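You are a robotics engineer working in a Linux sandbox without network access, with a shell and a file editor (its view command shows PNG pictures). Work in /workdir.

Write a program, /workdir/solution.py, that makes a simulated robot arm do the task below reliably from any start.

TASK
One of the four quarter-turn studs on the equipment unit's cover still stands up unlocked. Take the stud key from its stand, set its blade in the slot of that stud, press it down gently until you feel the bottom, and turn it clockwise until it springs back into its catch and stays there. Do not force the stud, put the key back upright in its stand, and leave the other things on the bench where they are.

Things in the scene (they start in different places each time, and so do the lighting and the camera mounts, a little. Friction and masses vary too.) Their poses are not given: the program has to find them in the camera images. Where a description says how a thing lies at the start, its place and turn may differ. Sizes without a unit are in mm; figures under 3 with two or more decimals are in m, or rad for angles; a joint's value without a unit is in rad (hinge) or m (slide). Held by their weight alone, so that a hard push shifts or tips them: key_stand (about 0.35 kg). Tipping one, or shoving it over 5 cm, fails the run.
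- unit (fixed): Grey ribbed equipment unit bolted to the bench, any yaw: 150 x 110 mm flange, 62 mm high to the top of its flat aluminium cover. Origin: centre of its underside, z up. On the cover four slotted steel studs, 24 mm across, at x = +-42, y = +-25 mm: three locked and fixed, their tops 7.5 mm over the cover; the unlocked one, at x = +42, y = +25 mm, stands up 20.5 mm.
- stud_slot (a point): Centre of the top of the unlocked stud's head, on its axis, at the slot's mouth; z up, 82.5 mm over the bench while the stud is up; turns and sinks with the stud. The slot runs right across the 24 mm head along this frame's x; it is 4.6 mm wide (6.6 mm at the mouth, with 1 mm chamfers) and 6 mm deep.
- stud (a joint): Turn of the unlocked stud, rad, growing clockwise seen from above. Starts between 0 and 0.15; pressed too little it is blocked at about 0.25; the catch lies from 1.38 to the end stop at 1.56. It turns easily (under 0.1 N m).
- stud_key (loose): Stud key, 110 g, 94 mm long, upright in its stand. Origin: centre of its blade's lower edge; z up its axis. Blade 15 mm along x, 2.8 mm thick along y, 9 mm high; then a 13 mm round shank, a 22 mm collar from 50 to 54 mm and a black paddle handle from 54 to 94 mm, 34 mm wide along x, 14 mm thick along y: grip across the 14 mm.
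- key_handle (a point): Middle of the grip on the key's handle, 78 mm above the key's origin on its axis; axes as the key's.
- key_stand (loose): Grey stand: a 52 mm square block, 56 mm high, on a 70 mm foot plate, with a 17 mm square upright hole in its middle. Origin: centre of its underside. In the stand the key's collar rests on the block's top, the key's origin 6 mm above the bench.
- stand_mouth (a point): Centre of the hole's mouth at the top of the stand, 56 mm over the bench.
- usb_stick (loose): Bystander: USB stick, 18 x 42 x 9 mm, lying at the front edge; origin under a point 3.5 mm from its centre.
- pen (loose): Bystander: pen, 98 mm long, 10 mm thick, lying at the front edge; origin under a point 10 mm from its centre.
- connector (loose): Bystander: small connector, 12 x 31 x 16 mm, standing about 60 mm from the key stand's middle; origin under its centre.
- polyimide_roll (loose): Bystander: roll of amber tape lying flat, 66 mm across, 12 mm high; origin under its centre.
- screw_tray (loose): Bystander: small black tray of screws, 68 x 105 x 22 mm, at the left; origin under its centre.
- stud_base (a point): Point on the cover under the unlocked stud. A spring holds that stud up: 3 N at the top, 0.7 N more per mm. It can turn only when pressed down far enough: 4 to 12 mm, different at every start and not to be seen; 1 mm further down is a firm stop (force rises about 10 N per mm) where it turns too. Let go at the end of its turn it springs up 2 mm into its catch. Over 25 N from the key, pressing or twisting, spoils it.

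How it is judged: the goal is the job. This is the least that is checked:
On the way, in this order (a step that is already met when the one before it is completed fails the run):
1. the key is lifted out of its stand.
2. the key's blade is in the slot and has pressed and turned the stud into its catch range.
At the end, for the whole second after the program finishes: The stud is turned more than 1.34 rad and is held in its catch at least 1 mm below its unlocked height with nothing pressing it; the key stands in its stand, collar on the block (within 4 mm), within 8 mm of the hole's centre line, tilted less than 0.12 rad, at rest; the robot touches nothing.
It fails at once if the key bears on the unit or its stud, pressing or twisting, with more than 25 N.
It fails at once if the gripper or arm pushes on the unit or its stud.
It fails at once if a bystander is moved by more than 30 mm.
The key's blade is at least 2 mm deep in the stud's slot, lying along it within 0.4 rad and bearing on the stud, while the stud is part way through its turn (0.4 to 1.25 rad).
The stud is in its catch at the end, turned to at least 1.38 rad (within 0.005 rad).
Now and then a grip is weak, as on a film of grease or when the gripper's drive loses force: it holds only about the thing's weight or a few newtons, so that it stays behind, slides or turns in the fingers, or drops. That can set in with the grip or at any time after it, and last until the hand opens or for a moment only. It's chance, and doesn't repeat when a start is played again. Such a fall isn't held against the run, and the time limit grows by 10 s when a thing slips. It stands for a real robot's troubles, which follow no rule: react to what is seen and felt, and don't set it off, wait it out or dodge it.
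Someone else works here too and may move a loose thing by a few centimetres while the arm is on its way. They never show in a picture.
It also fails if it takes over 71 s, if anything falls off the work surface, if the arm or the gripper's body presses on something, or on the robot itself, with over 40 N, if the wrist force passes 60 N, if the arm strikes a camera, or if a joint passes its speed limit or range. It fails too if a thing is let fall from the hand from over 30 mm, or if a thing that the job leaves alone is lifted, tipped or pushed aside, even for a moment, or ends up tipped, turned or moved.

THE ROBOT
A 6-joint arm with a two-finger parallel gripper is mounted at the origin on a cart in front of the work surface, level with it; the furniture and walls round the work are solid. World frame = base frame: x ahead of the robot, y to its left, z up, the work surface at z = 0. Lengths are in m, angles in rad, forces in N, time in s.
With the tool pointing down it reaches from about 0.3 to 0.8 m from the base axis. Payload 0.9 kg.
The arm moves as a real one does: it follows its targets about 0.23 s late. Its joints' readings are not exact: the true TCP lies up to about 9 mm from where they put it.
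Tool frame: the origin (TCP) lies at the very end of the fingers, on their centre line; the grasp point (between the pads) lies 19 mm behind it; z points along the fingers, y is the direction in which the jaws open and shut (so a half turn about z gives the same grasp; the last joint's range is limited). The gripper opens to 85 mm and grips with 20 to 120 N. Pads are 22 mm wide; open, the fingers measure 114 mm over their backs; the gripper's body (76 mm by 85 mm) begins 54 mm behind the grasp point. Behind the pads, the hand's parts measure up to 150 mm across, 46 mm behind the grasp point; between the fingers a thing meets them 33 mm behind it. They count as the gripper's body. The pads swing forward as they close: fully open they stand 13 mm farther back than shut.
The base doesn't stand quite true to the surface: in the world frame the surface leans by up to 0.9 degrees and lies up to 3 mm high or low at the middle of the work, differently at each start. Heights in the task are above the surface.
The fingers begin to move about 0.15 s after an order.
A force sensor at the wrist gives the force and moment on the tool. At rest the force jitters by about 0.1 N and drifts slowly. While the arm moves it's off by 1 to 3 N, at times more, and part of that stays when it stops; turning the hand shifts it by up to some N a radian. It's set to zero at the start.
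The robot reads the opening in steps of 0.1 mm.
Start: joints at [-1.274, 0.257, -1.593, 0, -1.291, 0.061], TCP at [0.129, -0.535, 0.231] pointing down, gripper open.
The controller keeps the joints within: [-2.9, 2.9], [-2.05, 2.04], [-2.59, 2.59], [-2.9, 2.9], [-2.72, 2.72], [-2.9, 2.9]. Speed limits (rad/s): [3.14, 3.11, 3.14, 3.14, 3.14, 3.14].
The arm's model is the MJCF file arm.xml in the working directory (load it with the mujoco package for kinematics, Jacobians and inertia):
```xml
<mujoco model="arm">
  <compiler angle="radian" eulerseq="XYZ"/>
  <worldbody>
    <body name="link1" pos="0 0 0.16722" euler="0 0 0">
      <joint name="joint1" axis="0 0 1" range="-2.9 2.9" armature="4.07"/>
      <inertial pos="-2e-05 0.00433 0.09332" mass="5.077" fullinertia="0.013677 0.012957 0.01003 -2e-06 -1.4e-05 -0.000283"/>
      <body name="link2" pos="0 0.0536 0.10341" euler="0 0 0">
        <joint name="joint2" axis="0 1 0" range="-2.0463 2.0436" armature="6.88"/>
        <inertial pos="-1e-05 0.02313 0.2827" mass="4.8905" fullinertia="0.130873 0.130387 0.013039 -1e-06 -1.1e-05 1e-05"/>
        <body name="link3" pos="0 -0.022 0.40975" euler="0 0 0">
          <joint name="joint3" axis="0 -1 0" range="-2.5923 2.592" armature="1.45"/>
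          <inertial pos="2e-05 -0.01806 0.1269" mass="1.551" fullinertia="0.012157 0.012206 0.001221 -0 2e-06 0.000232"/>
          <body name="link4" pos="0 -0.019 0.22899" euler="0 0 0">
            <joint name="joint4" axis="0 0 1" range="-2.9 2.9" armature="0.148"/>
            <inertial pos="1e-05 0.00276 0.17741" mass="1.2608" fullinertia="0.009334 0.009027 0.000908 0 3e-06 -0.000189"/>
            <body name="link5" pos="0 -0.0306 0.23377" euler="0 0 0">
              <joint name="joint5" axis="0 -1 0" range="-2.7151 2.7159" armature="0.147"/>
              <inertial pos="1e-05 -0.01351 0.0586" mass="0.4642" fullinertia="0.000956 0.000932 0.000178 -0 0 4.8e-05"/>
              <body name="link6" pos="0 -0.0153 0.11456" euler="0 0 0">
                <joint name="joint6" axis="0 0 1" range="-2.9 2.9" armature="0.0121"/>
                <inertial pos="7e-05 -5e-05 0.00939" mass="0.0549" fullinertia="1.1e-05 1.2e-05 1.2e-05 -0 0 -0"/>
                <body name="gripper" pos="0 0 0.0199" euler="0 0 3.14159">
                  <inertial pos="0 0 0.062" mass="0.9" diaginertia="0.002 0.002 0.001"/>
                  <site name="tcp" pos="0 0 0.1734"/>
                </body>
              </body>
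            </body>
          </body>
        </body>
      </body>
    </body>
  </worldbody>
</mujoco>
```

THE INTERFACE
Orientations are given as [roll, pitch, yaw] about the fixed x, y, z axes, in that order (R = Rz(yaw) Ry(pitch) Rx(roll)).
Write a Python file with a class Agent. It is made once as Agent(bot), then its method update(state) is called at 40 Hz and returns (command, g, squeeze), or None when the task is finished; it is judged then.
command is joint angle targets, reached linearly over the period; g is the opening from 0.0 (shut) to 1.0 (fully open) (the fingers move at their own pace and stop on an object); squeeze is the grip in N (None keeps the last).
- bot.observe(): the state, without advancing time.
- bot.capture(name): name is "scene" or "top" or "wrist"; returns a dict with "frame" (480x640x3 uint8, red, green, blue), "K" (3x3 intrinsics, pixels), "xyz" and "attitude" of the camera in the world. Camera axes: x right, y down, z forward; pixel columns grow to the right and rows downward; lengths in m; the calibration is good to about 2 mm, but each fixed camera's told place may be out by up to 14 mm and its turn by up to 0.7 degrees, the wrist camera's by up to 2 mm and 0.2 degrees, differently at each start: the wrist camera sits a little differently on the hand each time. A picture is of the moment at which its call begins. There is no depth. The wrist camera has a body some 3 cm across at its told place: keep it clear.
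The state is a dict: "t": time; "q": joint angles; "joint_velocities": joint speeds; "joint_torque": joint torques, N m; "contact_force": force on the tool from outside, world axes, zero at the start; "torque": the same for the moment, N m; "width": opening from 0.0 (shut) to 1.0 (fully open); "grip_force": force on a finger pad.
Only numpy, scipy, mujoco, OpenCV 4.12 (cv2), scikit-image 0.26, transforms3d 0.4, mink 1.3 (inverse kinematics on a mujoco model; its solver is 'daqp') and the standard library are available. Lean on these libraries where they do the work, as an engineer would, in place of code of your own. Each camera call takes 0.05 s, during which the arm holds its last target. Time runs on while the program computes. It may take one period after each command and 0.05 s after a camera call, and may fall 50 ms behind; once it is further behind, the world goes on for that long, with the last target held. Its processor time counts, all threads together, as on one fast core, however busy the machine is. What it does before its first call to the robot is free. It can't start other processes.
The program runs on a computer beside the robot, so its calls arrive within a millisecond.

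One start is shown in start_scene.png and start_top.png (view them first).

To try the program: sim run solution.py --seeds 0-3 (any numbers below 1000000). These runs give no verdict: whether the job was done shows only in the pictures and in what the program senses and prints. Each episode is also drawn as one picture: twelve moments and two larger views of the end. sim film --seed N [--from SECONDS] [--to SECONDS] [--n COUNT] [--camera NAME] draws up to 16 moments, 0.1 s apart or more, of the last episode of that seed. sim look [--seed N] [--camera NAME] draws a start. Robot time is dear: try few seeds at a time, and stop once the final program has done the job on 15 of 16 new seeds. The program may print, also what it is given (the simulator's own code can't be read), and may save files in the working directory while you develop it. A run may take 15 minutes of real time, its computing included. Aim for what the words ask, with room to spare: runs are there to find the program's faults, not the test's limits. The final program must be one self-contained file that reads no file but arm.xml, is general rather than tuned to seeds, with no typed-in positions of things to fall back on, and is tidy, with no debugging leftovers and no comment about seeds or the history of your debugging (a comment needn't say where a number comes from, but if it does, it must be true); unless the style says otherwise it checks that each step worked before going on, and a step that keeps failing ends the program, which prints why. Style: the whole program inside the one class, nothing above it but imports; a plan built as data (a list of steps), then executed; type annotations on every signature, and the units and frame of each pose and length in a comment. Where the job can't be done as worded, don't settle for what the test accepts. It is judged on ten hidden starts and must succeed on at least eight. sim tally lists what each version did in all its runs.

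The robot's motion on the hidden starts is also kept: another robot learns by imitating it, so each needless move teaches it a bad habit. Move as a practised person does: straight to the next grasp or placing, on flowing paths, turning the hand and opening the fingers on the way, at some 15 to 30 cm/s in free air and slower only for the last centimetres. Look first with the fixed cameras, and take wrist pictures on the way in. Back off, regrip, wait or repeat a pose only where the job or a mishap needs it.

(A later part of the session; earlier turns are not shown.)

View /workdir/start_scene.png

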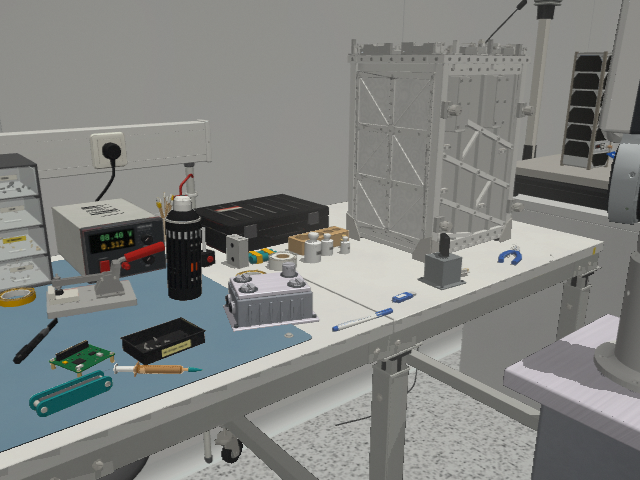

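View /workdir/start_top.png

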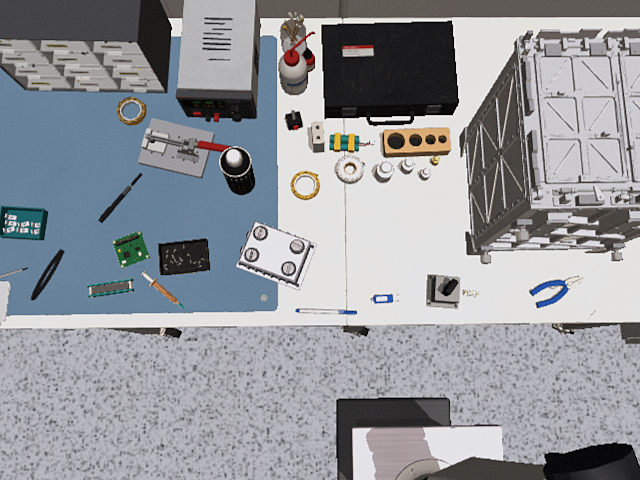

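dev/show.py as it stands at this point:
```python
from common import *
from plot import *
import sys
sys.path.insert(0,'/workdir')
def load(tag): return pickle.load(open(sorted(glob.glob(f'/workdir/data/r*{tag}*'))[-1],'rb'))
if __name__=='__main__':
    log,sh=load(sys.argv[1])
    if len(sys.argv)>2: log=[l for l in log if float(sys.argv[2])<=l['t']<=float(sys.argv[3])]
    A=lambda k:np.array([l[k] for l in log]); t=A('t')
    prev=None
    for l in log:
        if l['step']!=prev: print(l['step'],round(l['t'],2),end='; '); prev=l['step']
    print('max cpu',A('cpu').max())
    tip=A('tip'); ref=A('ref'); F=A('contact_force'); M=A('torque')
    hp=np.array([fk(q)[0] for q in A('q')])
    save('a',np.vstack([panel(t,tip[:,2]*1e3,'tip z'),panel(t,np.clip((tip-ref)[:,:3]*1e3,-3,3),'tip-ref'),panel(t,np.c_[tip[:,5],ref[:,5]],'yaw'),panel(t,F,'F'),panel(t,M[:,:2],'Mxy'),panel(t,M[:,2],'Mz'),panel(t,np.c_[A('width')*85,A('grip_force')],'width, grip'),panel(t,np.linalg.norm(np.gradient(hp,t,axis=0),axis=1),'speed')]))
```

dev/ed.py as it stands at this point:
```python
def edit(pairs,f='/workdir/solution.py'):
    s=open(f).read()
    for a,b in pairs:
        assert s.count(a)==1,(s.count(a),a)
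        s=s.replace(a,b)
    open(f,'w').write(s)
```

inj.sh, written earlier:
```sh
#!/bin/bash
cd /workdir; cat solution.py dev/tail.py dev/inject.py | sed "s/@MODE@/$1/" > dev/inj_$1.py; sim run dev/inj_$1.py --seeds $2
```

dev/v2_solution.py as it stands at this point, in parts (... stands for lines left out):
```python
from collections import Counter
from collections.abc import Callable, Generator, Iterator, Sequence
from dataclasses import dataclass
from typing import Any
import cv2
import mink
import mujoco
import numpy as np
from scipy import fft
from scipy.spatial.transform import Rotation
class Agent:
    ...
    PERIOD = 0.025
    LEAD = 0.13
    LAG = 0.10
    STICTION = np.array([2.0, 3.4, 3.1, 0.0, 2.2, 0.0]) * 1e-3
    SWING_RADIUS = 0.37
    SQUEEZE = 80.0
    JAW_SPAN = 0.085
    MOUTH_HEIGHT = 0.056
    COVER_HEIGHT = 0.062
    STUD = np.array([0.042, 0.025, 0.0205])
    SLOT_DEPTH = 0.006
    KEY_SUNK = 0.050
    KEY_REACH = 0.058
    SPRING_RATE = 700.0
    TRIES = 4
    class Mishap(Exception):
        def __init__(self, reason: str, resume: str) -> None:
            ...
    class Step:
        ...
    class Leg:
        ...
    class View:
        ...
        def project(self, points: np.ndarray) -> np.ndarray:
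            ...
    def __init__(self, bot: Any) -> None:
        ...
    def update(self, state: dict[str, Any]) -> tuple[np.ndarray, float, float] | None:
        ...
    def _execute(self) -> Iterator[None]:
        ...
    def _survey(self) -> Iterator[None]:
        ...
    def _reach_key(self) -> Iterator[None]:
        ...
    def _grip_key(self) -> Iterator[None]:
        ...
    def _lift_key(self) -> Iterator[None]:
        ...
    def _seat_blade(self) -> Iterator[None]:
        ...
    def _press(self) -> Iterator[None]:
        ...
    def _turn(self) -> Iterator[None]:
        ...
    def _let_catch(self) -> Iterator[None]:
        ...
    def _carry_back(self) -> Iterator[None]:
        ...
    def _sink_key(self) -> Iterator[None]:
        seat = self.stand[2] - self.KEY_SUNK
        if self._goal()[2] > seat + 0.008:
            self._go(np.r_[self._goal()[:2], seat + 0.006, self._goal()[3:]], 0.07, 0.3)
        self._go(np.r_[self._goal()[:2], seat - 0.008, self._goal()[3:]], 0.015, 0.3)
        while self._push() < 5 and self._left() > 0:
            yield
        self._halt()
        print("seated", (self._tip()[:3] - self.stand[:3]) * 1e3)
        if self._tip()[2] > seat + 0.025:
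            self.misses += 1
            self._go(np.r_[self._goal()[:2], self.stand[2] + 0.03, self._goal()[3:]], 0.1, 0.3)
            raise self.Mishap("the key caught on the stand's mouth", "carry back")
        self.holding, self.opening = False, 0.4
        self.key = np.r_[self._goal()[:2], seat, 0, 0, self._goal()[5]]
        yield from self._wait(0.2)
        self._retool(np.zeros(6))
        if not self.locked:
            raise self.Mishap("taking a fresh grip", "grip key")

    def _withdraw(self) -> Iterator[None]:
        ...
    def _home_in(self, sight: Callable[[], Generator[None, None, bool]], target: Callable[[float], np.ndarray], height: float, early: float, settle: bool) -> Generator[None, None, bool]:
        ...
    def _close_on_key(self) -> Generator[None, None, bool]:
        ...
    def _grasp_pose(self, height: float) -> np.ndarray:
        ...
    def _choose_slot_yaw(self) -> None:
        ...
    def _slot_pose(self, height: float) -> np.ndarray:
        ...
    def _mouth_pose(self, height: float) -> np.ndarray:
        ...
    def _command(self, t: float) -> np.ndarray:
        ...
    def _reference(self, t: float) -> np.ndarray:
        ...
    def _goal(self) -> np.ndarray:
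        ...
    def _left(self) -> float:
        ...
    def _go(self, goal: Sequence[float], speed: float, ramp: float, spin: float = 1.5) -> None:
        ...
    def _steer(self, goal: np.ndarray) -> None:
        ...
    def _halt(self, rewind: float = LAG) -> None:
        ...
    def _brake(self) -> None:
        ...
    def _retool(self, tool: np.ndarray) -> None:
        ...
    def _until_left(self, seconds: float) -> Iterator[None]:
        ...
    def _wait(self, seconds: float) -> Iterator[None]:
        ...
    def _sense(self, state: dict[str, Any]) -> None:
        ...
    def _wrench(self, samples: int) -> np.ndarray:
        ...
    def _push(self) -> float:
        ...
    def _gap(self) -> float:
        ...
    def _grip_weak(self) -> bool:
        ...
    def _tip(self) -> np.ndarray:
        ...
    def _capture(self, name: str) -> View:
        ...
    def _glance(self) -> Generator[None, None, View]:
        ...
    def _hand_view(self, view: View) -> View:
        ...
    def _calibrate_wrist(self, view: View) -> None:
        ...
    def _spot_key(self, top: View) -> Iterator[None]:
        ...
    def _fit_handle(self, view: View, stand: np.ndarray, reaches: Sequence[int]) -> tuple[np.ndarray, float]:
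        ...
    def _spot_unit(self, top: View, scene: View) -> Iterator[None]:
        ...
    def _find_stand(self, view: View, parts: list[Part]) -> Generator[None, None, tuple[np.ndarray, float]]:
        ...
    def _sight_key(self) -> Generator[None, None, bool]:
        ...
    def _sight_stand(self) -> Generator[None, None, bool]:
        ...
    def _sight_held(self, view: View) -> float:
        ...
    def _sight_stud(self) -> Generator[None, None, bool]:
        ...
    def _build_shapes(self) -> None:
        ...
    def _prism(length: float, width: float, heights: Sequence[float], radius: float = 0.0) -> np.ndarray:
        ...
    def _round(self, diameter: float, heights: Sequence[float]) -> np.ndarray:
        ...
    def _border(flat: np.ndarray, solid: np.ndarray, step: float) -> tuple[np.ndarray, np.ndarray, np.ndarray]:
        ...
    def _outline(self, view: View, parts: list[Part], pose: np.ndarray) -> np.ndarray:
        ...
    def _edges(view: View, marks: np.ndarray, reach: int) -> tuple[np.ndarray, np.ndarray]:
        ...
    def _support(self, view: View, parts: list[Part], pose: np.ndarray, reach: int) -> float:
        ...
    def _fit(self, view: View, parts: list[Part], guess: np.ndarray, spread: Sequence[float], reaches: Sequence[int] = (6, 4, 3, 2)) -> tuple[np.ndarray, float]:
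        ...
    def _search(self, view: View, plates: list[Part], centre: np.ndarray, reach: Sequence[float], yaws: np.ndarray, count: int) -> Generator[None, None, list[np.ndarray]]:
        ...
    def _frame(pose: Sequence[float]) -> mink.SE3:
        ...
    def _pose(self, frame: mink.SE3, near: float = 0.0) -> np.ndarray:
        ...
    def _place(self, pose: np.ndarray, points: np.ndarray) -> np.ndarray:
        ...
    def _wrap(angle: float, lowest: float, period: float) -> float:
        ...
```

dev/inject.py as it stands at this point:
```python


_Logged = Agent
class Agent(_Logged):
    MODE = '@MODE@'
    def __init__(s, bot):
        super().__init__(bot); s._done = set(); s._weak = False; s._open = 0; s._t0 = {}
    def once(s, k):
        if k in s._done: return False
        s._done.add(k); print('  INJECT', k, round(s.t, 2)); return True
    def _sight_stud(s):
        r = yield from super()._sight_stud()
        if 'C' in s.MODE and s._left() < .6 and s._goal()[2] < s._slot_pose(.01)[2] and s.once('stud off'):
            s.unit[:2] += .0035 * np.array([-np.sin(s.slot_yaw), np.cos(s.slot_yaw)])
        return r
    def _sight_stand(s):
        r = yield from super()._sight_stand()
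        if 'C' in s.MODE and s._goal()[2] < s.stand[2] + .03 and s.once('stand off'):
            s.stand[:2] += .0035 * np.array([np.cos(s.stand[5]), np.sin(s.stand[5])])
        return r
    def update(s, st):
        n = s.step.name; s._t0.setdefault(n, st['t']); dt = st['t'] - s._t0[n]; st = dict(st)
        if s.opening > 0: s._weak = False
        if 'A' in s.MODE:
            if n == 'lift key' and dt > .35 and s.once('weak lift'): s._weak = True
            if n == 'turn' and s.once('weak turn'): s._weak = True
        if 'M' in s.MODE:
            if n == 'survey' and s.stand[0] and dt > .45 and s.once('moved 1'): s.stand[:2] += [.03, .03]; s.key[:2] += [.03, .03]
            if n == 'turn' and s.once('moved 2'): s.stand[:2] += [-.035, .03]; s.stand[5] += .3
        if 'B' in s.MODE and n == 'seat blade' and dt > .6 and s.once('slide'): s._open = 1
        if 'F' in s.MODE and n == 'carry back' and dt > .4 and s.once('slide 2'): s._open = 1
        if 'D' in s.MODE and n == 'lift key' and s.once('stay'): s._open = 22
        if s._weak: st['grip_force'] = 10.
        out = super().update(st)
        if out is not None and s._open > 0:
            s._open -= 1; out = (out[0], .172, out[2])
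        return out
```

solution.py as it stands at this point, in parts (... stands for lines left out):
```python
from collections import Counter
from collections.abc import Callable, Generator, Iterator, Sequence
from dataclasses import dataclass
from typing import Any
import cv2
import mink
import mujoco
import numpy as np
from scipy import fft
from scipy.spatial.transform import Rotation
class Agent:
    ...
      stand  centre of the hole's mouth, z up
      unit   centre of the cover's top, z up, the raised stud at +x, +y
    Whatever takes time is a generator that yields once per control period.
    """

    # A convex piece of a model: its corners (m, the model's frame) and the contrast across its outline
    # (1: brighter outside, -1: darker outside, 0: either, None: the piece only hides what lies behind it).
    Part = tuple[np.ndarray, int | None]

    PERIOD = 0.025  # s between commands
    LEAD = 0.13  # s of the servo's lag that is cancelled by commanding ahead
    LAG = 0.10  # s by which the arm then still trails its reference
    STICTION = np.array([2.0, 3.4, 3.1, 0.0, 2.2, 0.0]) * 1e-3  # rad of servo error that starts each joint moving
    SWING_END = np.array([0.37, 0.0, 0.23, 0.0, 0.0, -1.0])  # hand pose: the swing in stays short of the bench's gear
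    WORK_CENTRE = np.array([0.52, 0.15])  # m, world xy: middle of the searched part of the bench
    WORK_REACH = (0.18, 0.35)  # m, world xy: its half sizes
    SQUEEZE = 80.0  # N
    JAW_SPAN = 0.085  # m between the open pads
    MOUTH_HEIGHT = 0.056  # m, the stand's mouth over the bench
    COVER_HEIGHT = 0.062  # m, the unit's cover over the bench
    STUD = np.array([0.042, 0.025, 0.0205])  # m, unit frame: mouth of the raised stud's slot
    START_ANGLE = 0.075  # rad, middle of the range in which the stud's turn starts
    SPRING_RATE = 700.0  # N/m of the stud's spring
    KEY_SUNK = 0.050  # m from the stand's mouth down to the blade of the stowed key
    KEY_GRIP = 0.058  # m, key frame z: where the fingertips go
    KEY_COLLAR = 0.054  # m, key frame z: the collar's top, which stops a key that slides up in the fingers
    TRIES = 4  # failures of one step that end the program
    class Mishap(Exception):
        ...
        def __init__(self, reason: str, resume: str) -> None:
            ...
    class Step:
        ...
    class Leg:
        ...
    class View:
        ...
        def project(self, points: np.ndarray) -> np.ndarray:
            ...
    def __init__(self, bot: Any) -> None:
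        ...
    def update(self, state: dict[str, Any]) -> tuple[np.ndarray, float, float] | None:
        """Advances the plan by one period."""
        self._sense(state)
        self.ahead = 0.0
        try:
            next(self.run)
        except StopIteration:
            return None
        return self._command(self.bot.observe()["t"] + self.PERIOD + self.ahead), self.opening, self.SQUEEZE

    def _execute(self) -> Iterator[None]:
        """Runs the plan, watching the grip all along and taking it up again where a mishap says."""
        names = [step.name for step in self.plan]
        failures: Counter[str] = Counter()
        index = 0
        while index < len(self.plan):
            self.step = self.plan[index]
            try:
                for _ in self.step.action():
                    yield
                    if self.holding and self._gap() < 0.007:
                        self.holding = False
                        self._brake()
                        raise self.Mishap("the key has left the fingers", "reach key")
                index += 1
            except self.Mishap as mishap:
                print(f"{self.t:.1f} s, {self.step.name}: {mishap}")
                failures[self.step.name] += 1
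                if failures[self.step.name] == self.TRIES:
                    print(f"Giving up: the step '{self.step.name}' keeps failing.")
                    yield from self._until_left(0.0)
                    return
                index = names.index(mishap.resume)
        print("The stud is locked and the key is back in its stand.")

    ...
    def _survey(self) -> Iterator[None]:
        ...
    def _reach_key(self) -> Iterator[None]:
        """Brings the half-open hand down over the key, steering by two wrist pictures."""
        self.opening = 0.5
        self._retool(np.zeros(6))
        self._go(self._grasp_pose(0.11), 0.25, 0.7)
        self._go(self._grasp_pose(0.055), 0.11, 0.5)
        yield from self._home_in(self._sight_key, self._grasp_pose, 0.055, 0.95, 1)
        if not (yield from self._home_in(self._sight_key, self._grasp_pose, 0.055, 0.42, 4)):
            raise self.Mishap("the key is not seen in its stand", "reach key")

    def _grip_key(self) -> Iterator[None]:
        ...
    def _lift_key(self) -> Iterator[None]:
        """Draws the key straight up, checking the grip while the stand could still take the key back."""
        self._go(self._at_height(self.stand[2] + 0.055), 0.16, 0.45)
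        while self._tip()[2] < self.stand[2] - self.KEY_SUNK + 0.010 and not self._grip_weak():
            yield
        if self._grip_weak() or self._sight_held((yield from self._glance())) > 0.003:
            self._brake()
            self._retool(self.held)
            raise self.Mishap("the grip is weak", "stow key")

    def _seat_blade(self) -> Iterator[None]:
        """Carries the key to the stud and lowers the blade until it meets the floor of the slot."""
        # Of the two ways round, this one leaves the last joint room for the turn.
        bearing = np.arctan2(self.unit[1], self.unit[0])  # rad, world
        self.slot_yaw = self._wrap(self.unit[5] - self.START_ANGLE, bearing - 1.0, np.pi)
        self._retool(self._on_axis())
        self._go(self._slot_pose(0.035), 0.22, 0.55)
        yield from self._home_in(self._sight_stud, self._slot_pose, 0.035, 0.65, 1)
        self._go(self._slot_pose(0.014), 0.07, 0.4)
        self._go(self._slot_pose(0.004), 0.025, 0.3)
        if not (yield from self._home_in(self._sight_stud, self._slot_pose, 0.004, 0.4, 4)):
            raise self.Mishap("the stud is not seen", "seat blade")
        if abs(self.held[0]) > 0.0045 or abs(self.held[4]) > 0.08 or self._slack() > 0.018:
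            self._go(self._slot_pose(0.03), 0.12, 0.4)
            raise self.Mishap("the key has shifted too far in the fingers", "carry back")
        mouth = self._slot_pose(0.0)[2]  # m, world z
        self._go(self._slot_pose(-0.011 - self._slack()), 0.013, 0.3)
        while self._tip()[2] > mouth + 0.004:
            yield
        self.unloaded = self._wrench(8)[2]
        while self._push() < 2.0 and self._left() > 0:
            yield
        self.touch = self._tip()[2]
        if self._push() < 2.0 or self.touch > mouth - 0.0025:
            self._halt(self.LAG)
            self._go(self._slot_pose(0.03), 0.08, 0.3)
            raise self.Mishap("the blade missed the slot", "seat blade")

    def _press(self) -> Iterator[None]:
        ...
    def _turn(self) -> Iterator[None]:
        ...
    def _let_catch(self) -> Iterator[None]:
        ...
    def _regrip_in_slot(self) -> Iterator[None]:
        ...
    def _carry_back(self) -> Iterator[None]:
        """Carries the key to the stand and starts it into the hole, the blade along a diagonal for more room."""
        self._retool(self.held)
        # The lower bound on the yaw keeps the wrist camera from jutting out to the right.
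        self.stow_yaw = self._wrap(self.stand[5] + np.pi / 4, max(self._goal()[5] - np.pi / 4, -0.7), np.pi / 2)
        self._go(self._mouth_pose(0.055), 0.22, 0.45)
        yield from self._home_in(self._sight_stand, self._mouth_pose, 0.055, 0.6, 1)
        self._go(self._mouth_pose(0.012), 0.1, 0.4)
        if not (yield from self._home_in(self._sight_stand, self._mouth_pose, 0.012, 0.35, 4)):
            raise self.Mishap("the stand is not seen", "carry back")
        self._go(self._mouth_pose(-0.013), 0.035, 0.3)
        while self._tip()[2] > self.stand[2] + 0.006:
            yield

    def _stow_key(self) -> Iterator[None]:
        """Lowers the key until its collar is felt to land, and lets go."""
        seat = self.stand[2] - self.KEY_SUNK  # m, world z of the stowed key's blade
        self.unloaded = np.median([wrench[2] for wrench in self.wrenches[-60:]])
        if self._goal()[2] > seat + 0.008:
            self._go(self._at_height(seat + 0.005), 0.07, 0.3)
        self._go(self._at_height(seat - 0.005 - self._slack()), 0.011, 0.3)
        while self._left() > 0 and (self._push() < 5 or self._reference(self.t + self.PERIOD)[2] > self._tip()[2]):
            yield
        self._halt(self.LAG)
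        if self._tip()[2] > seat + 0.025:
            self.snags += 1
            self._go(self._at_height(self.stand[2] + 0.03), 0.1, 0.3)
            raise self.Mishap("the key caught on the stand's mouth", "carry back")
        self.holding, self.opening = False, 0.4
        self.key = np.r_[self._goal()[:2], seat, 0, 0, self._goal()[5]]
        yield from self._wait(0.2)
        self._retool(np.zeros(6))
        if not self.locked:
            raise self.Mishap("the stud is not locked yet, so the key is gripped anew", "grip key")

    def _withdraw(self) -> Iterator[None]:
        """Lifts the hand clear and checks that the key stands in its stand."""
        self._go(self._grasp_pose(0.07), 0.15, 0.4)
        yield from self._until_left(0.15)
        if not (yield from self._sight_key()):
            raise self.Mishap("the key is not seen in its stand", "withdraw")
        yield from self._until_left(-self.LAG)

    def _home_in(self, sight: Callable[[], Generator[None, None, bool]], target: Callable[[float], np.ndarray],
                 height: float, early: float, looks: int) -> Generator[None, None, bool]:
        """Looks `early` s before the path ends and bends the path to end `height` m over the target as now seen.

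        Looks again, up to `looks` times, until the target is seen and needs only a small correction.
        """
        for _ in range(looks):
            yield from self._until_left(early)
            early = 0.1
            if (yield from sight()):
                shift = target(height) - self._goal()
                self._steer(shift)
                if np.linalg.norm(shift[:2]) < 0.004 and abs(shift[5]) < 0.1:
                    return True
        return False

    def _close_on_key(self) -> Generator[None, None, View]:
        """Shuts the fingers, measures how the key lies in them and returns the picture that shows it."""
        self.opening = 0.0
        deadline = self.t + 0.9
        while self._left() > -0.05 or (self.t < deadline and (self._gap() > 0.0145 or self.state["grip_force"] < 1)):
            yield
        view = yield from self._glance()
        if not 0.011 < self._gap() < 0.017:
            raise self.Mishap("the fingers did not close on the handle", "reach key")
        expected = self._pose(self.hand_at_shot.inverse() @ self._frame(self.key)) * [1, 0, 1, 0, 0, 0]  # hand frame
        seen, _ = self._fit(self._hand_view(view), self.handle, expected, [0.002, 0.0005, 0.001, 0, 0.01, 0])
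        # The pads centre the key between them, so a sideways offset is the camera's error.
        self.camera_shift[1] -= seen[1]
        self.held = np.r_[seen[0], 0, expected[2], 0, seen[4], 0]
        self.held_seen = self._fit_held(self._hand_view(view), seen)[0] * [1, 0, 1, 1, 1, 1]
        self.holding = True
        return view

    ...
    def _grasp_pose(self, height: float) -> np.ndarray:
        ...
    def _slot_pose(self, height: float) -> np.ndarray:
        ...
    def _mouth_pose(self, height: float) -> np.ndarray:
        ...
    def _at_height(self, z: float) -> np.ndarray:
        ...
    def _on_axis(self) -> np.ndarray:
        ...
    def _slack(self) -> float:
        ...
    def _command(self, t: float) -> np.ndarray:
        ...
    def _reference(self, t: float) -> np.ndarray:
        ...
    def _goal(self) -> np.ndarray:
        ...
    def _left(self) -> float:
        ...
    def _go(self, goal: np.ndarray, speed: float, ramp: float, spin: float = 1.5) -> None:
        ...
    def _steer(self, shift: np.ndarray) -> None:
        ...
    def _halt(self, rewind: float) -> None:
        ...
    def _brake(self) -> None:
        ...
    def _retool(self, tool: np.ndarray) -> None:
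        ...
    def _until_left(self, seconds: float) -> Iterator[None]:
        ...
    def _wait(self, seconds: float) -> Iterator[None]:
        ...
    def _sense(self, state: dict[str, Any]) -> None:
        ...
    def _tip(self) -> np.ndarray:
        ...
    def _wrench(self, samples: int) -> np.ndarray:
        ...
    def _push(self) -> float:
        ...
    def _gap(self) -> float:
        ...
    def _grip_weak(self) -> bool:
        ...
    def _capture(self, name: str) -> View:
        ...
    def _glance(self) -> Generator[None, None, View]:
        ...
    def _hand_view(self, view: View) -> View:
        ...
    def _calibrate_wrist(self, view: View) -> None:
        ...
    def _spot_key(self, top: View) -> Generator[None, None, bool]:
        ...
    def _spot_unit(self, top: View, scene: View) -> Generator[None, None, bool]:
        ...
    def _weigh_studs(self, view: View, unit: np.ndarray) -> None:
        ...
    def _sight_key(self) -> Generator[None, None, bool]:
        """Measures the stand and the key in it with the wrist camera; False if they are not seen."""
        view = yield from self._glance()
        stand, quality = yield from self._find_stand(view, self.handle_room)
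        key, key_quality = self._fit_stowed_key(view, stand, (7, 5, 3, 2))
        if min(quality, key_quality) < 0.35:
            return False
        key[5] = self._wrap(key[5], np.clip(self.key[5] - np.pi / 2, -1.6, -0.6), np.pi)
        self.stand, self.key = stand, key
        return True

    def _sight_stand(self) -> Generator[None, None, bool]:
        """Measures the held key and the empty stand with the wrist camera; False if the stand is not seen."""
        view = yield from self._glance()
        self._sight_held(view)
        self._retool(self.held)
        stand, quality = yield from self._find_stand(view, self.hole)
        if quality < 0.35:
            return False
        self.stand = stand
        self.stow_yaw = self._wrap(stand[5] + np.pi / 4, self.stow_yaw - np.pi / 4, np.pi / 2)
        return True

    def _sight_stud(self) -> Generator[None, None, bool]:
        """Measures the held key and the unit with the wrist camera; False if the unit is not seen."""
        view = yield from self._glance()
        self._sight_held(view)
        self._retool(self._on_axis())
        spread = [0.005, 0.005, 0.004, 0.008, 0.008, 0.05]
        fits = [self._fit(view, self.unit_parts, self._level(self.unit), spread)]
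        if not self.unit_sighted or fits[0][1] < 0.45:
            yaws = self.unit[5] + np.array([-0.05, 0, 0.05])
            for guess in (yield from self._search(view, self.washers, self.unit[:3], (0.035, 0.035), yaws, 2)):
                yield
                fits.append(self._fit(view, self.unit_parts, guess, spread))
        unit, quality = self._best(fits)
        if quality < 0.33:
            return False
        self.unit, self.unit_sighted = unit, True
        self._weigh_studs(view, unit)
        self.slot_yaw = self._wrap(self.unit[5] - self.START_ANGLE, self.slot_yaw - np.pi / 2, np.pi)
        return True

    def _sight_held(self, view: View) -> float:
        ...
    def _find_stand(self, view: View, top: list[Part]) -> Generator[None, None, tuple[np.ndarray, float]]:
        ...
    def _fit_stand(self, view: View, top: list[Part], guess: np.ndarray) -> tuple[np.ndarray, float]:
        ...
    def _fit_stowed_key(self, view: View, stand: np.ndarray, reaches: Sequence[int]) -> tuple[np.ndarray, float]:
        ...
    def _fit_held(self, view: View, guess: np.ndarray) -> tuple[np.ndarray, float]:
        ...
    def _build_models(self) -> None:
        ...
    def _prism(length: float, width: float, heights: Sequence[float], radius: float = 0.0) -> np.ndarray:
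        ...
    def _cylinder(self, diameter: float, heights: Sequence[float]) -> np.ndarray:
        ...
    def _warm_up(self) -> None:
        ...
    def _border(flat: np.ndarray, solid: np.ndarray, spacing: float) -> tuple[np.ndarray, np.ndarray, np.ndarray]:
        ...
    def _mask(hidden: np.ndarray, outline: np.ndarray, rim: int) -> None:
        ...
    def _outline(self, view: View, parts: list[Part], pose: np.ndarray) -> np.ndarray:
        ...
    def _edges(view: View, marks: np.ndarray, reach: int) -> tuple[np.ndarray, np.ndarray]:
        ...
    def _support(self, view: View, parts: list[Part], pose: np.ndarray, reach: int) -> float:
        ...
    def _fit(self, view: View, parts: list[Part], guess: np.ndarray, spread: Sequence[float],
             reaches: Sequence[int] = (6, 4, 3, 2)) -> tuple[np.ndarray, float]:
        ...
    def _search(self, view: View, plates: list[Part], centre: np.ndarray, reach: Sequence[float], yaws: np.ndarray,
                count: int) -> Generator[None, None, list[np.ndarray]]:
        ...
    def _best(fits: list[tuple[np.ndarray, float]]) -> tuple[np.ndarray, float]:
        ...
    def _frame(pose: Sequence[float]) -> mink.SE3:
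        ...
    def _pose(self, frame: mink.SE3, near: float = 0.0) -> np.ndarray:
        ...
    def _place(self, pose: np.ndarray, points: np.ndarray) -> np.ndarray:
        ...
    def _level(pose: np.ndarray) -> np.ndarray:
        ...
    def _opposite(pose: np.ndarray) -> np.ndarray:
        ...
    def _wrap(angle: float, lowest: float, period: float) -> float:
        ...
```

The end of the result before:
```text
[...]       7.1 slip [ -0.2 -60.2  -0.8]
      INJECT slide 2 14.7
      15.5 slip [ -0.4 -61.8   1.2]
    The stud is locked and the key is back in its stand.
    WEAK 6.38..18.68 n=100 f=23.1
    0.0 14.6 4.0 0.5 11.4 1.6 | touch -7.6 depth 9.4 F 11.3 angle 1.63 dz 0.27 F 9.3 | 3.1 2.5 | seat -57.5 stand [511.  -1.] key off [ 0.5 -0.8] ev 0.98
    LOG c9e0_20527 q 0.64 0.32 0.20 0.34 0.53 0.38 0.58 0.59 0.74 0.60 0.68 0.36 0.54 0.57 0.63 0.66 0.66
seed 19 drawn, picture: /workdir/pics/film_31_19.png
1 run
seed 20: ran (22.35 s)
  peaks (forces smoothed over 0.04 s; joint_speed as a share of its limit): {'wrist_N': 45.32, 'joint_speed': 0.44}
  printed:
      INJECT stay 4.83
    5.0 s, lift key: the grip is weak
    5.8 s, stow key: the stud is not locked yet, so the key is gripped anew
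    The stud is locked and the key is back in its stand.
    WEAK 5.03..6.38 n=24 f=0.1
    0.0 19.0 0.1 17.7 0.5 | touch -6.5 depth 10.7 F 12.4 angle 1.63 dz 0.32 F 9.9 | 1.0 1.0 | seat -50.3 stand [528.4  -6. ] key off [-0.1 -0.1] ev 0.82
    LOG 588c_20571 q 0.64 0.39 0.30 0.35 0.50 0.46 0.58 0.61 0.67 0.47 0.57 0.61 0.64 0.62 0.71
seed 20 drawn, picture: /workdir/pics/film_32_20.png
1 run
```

```bash
cd /workdir/dev; python show.py c9e0 5 21; cp ../pics/a.png ../pics/b.png; python show.py 3339 2.5 20
```

View /workdir/pics/b.png

View /workdir/pics/a.png

```text
grip key 5.0; lift key 5.1; seat blade 5.53; press 9.1; turn 10.72; let stud catch 13.32; carry back 14.28; stow key 16.57; withdraw 18.9; max cpu 0.040347724000000085
reach key 2.5; grip key 4.03; lift key 5.15; stow key 5.58; grip key 7.38; lift key 7.92; seat blade 8.38; press 12.22; turn 14.03; let stud catch 16.62; carry back 18.3; max cpu 0.048958303000000036
```

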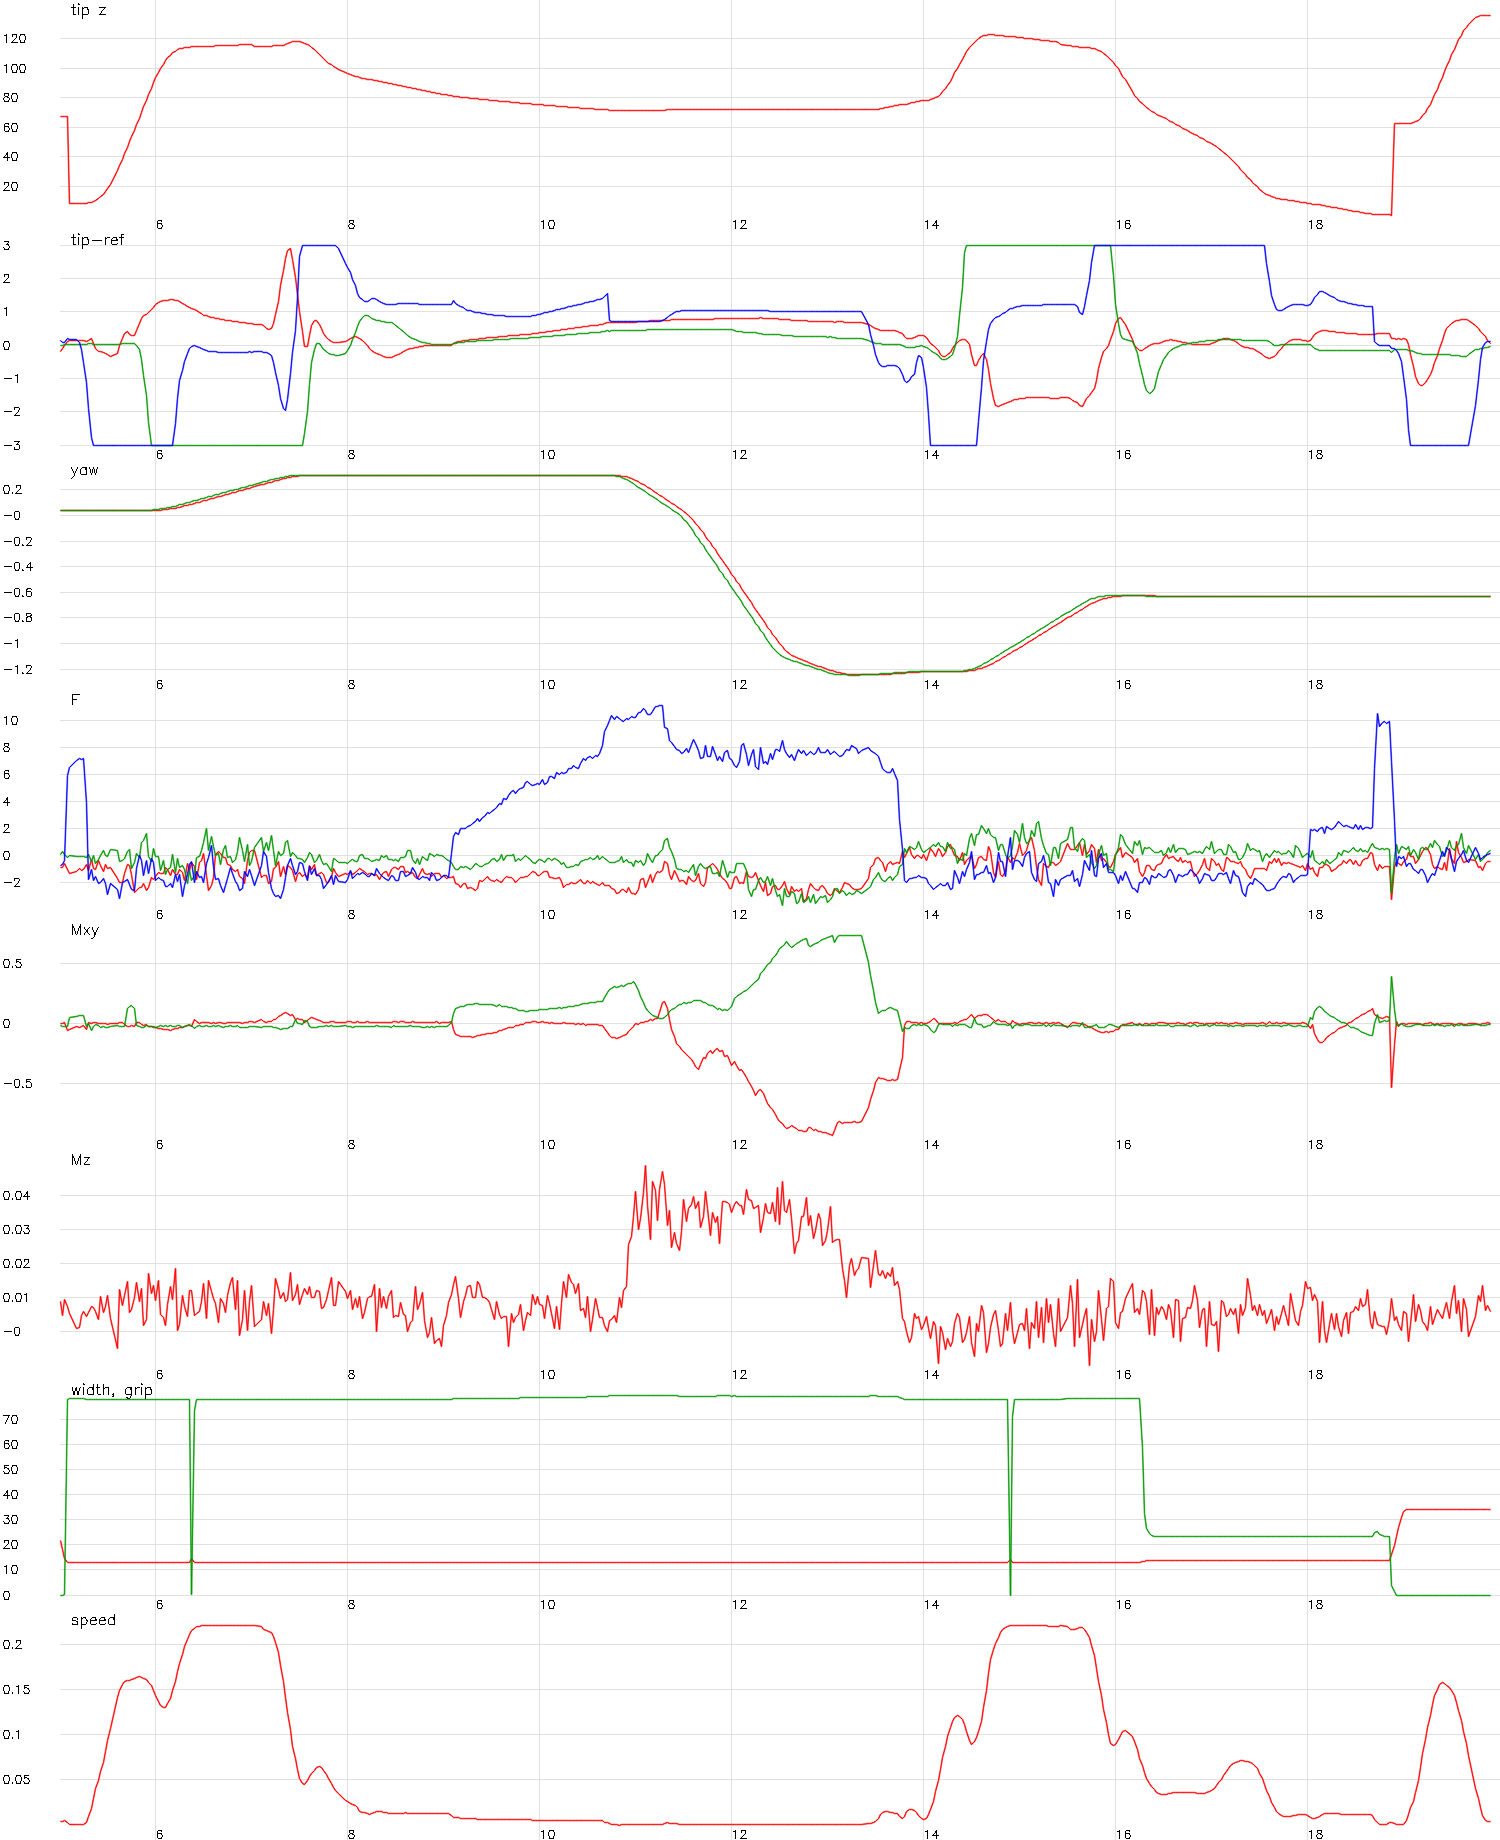

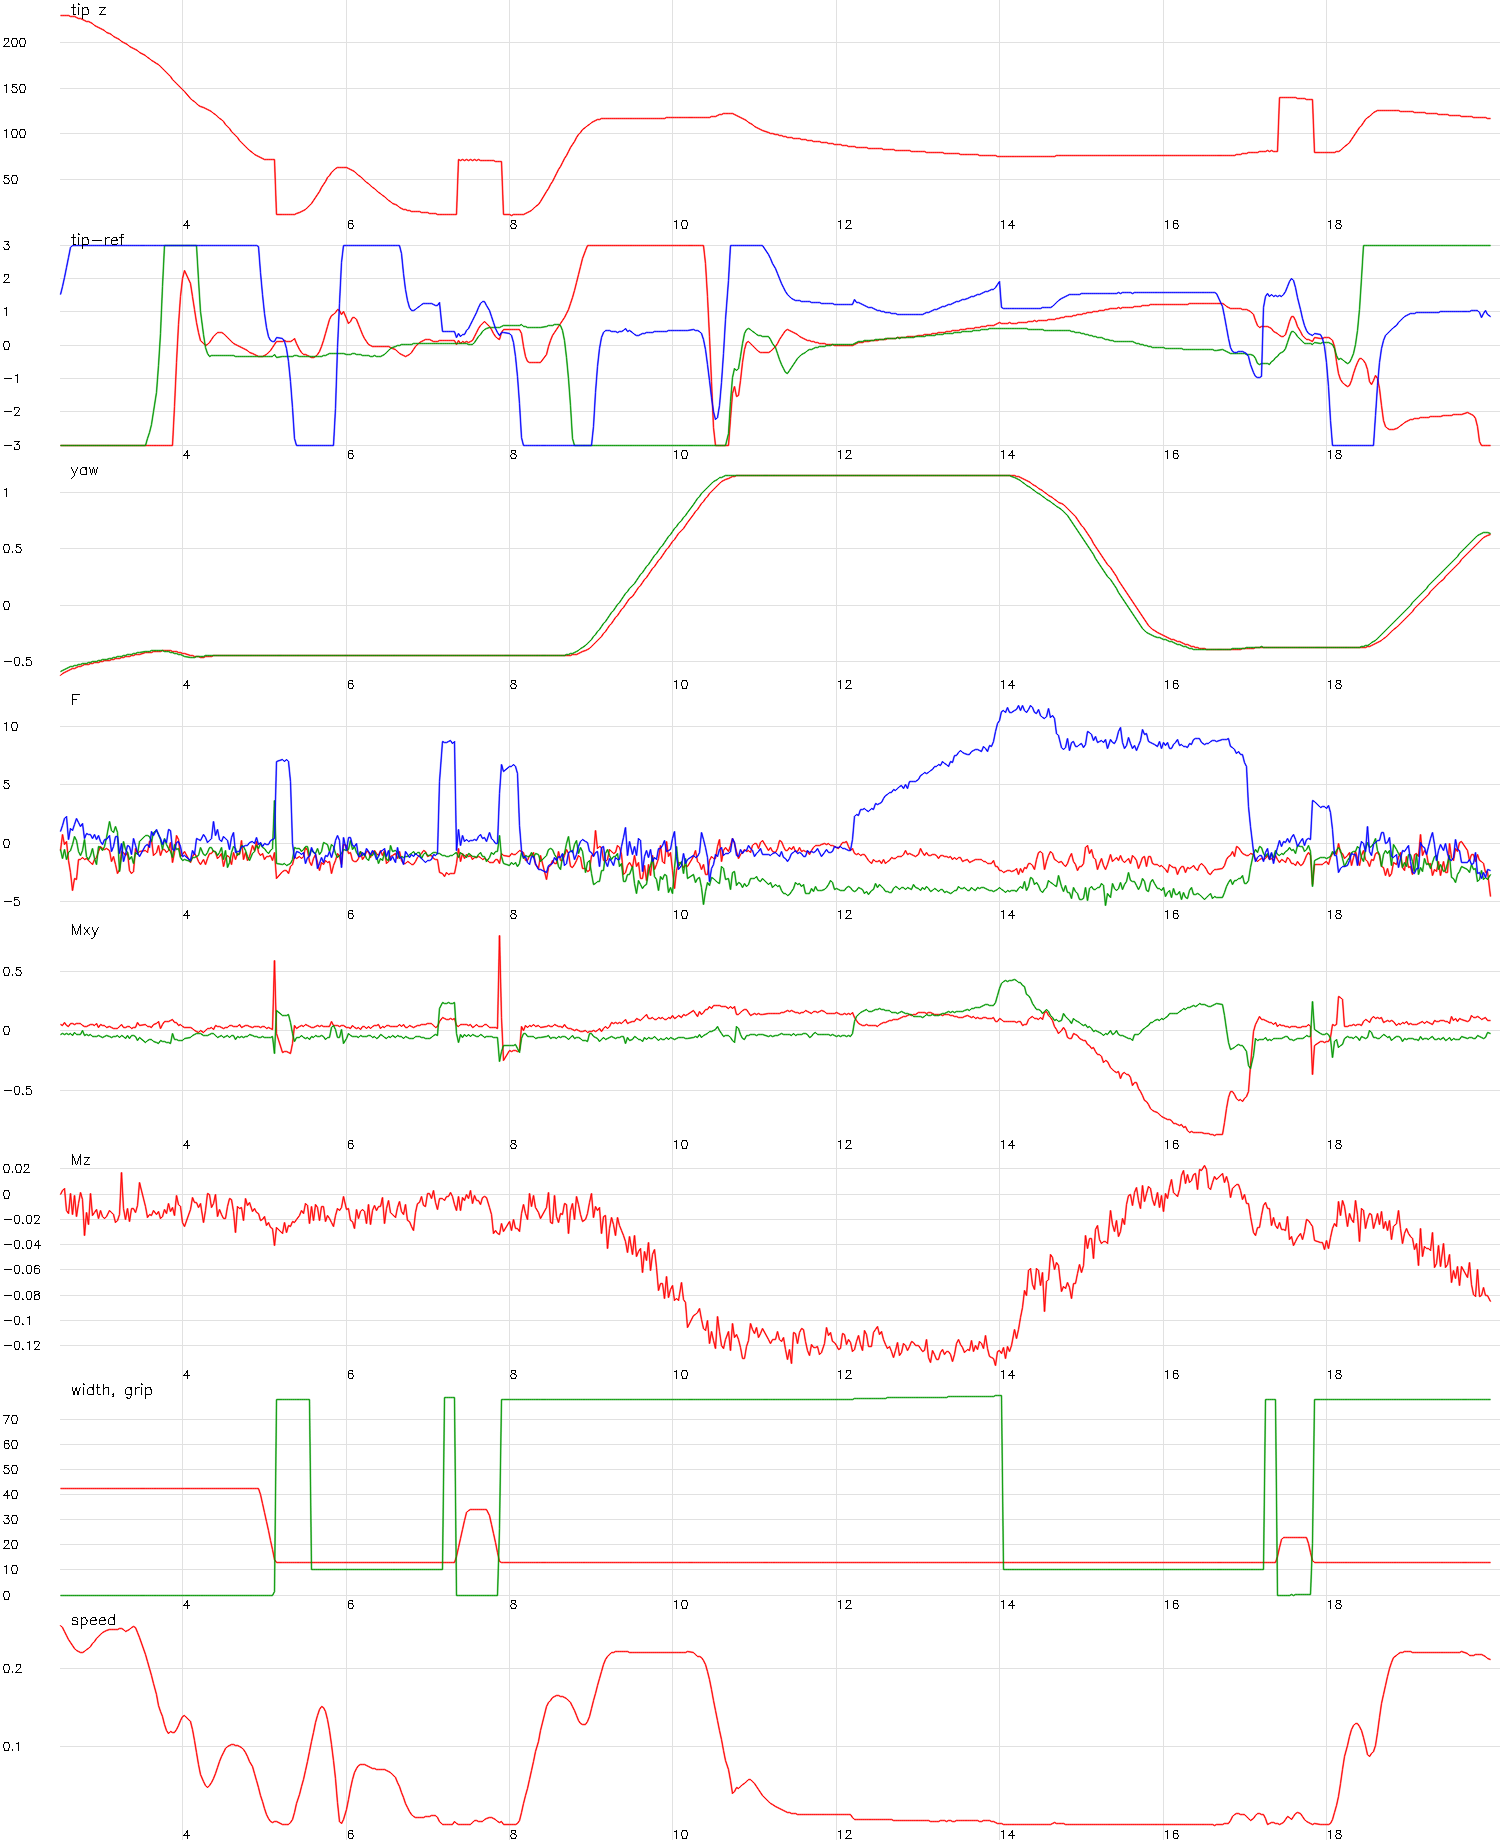

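```bash
cd /workdir/dev; python - <<'E'
from ed import edit
s=open('/workdir/solution.py').read()
a=s.index('    def _home_in('); b=s.index('    def _close_on_key')
edit([
(s[a:b],'''    def _home_in(self, sight: Sight, target: Target, height: float, early: float) -> Generator[None, None, bool]:
        """Looks `early` s before the path ends and bends the path to end `height` m over the target as now seen.

        Returns whether the target was seen close to where the path was already heading.
        """
        yield from self._until_left(early)
        seen = yield from sight()
        shift = target(height) - self._goal()
        self._steer(shift)
        return seen and np.linalg.norm(shift[:2]) < 0.004 and abs(shift[5]) < 0.1

    def _confirm(self, sight: Sight, target: Target, height: float, early: float, what: str) -> Iterator[None]:
        """Homes in until the hand is seen to be on course; failing that, rises for a wider view."""
        for lead in (early, 0.1, 0.1):
            if (yield from self._home_in(sight, target, height, lead)):
                return
        self._go(target(height + 0.11), 0.2, 0.4)
        yield from self._home_in(sight, target, height + 0.11, 0.0)
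        raise self.Mishap(f"{what} is not where it was expected", self.step.name)

'''),
("""    Part = tuple[np.ndarray, int | None]
""","""    Part = tuple[np.ndarray, int | None]
    Sight = Callable[[], Generator[None, None, bool]]  # measures a thing with the wrist camera; False if not seen
    Target = Callable[[float], np.ndarray]  # the pose of the tip at a height (m) over that thing
"""),
("""self._grasp_pose, 0.055, 0.95, 1)
        if not (yield from self._home_in(self._sight_key, self._grasp_pose, 0.055, 0.42, 4)):
            raise self.Mishap("the key is not seen in its stand", "reach key")
""","""self._grasp_pose, 0.055, 0.95)
        yield from self._confirm(self._sight_key, self._grasp_pose, 0.055, 0.42, "the key")
"""),
("0.035, 0.65, 1)","0.035, 0.65)"),
("""        if not (yield from self._home_in(self._sight_stud, self._slot_pose, 0.004, 0.4, 4)):
            raise self.Mishap("the stud is not seen", "seat blade")
""","""        yield from self._confirm(self._sight_stud, self._slot_pose, 0.004, 0.4, "the stud")
"""),
("0.055, 0.6, 1)","0.055, 0.6)"),
("""        if not (yield from self._home_in(self._sight_stand, self._mouth_pose, 0.012, 0.35, 4)):
            raise self.Mishap("the stand is not seen", "carry back")
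""","""        yield from self._confirm(self._sight_stand, self._mouth_pose, 0.012, 0.35, "the stand")
"""),
("""        if min(quality, key_quality) < 0.35:
            return False
        key[5] = self._wrap(key[5], np.clip(self.key[5] - np.pi / 2, -1.6, -0.6), np.pi)
        self.stand, self.key = stand, key
        return True
""","""        if quality < 0.4:
            return False
        self.stand = stand
        if key_quality < 0.4:
            self.key[:3] = stand[:3] - [0, 0, self.KEY_SUNK]
            return False
        # Of the two ways round, the one nearer to the hand's course, unless that is far to the right.
        self.key = np.r_[key[:5], self._wrap(key[5], np.clip(self.key[5] - np.pi / 2, -1.6, -0.6), np.pi)]
        return True
"""),
("""        if quality < 0.35:
            return False
        self.stand = stand
        self.stow_yaw""","""        if quality < 0.4:
            return False
        self.stand = stand
        self.stow_yaw"""),
("(0.035, 0.035), yaws, 2)","(0.042, 0.042), yaws, 2)"),
("""        # Of the two ways round, this one leaves""","""        if not self.unit_sighted:
            # The stand has shown how high the bench lies by the arm's own reckoning.
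            self.unit[2] = self.stand[2] - self.MOUTH_HEIGHT + self.COVER_HEIGHT + 0.003
        # Of the two ways round, this one leaves"""),
("self.stand[2] + 0.055), 0.16, 0.45)","self.stand[2] + 0.055), 0.16, 0.35)"),
("""            self._brake()
            self._retool(self.held)
""","""            self._brake()
            yield from self._until_left(0.0)
            self._sight_held((yield from self._glance()))
            self._retool(self.held)
            self._steer(np.r_[self.key[:2], self._goal()[2], 0, 0, self.key[5]] - self._goal())
"""),
("""        while self._left() > 0 and (self._push() < 5 or self._reference(self.t + self.PERIOD)[2] > self._tip()[2]):
""","""        while self._push() < 5 and self._left() > 0:
"""),
("self._at_height(seat + 0.005), 0.07, 0.3)","self._at_height(seat + 0.005), 0.06, 0.3)"),
("self.opening, self.SQUEEZE\n","self.opening, (120.0 if self.holding and self._grip_weak() else self.SQUEEZE)\n"),
])
edit([("""        if 'B' in s.MODE""","""        if 'L' in s.MODE:
            ax = np.array([np.cos(s._goal()[5]), np.sin(s._goal()[5])])
            if n == 'reach key' and s.t > 2 and s._left() < .6 and s.once('late 1'): s.stand[:2] += .045 * ax; s.key[:2] += .045 * ax; s._steer(np.r_[.045 * ax, 0, 0, 0, 0]); s.legs[-1].duration = .01; s.legs[-1].ramp=.4; s._hold = 1
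            if n == 'turn' and s.once('late 2'): s.stand[:2] += [.04, .02]
        if 'B' in s.MODE"""),
("s._open = 22","s._open = 30"),
("        if s._weak: st","        if 'S' in s.MODE and n == 'lift key' and s.once('slide at lift'): s._open = 11\n        if s._weak: st")],'/workdir/dev/inject.py')
E
sed -i 's/s.once(.late 1.): .*/s.once("late 1"): s.stand[:2] += .045 * ax; s.key[:2] += .045 * ax; s._steer(np.r_[.045 * ax, 0, 0, 0, 0])/' inject.py
./inj.sh L 21; ./inj.sh D 20; ./inj.sh S 22
```

```text
seed 21: ran (21.75 s)
  peaks (forces smoothed over 0.04 s; joint_speed as a share of its limit): {'wrist_N': 11.44, 'joint_speed': 0.43}
  printed:
      INJECT late 1 3.55
      INJECT late 2 12.0
    The stud is locked and the key is back in its stand.
    0.0 11.6 45.0 44.9 0.5 13.9 0.6 | touch -7.1 depth 10.5 F 12.2 angle 1.63 dz 0.33 F 9.8 | 43.3 1.7 | seat -49.9 stand [519.4  88.8] key off [ 0.3 -0.1] ev 1.27
    LOG 87b2_20679 q 0.68 0.16 0.22 0.34 0.60 0.77 0.82 0.65 0.81 0.66 0.79 0.55 0.56 0.65 0.73 0.75 0.79
seed 21 drawn, picture: /workdir/pics/film_33_21.png
1 run
seed 20: ran (22.85 s)
  peaks (forces smoothed over 0.04 s; joint_speed as a share of its limit): {'wrist_N': 13.56, 'joint_speed': 0.44}
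  printed:
      INJECT stay 4.83
      5.5 slip [  0.7 -86.9 -11.3]
    5.5 s, lift key: the grip is weak
    6.0 s, stow key: the stud is not locked yet, so the key is gripped anew
    The stud is locked and the key is back in its stand.
    WEAK 5.03..6.80 n=33 f=0.1
    0.0 19.0 0.1 0.7 16.8 1.4 | touch -6.9 depth 10.7 F 12.6 angle 1.63 dz 0.27 F 10.2 | 0.9 1.0 | seat -50.3 stand [528.4  -6. ] key off [-0. -0.] ev 0.73
    LOG 588c_20723 q 0.64 0.39 0.30 0.35 0.50 0.46 0.58 0.61 0.67 0.44 0.58 0.61 0.66 0.63 0.72
seed 20 drawn, picture: /workdir/pics/film_34_20.png
1 run
seed 22: ran (23.45 s)
  peaks (forces smoothed over 0.04 s; joint_speed as a share of its limit): {'wrist_N': 12.49, 'joint_speed': 0.33}
  printed:
      INJECT slide at lift 4.95
      5.6 slip [ -1.  -85.   -6.4]
    5.6 s, lift key: the grip is weak
    6.6 s, stow key: the stud is not locked yet, so the key is gripped anew
    The stud is locked and the key is back in its stand.
    WEAK 5.12..7.33 n=15 f=0.0
    0.0 11.3 1.0 1.0 9.8 1.1 | touch -7.2 depth 11.9 F 13.5 angle 1.63 dz 0.37 F 11.2 | 0.3 0.6 | seat -50.1 stand [542.1  83.4] key off [ 0.5 -0.4] ev 1.46
    LOG 3817_20807 q 0.86 0.39 0.22 0.44 0.51 0.54 0.68 0.70 0.83 0.61 0.55 0.74 0.74 0.73 0.79
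seed 22 drawn, picture: /workdir/pics/film_35_22.png
1 run
```

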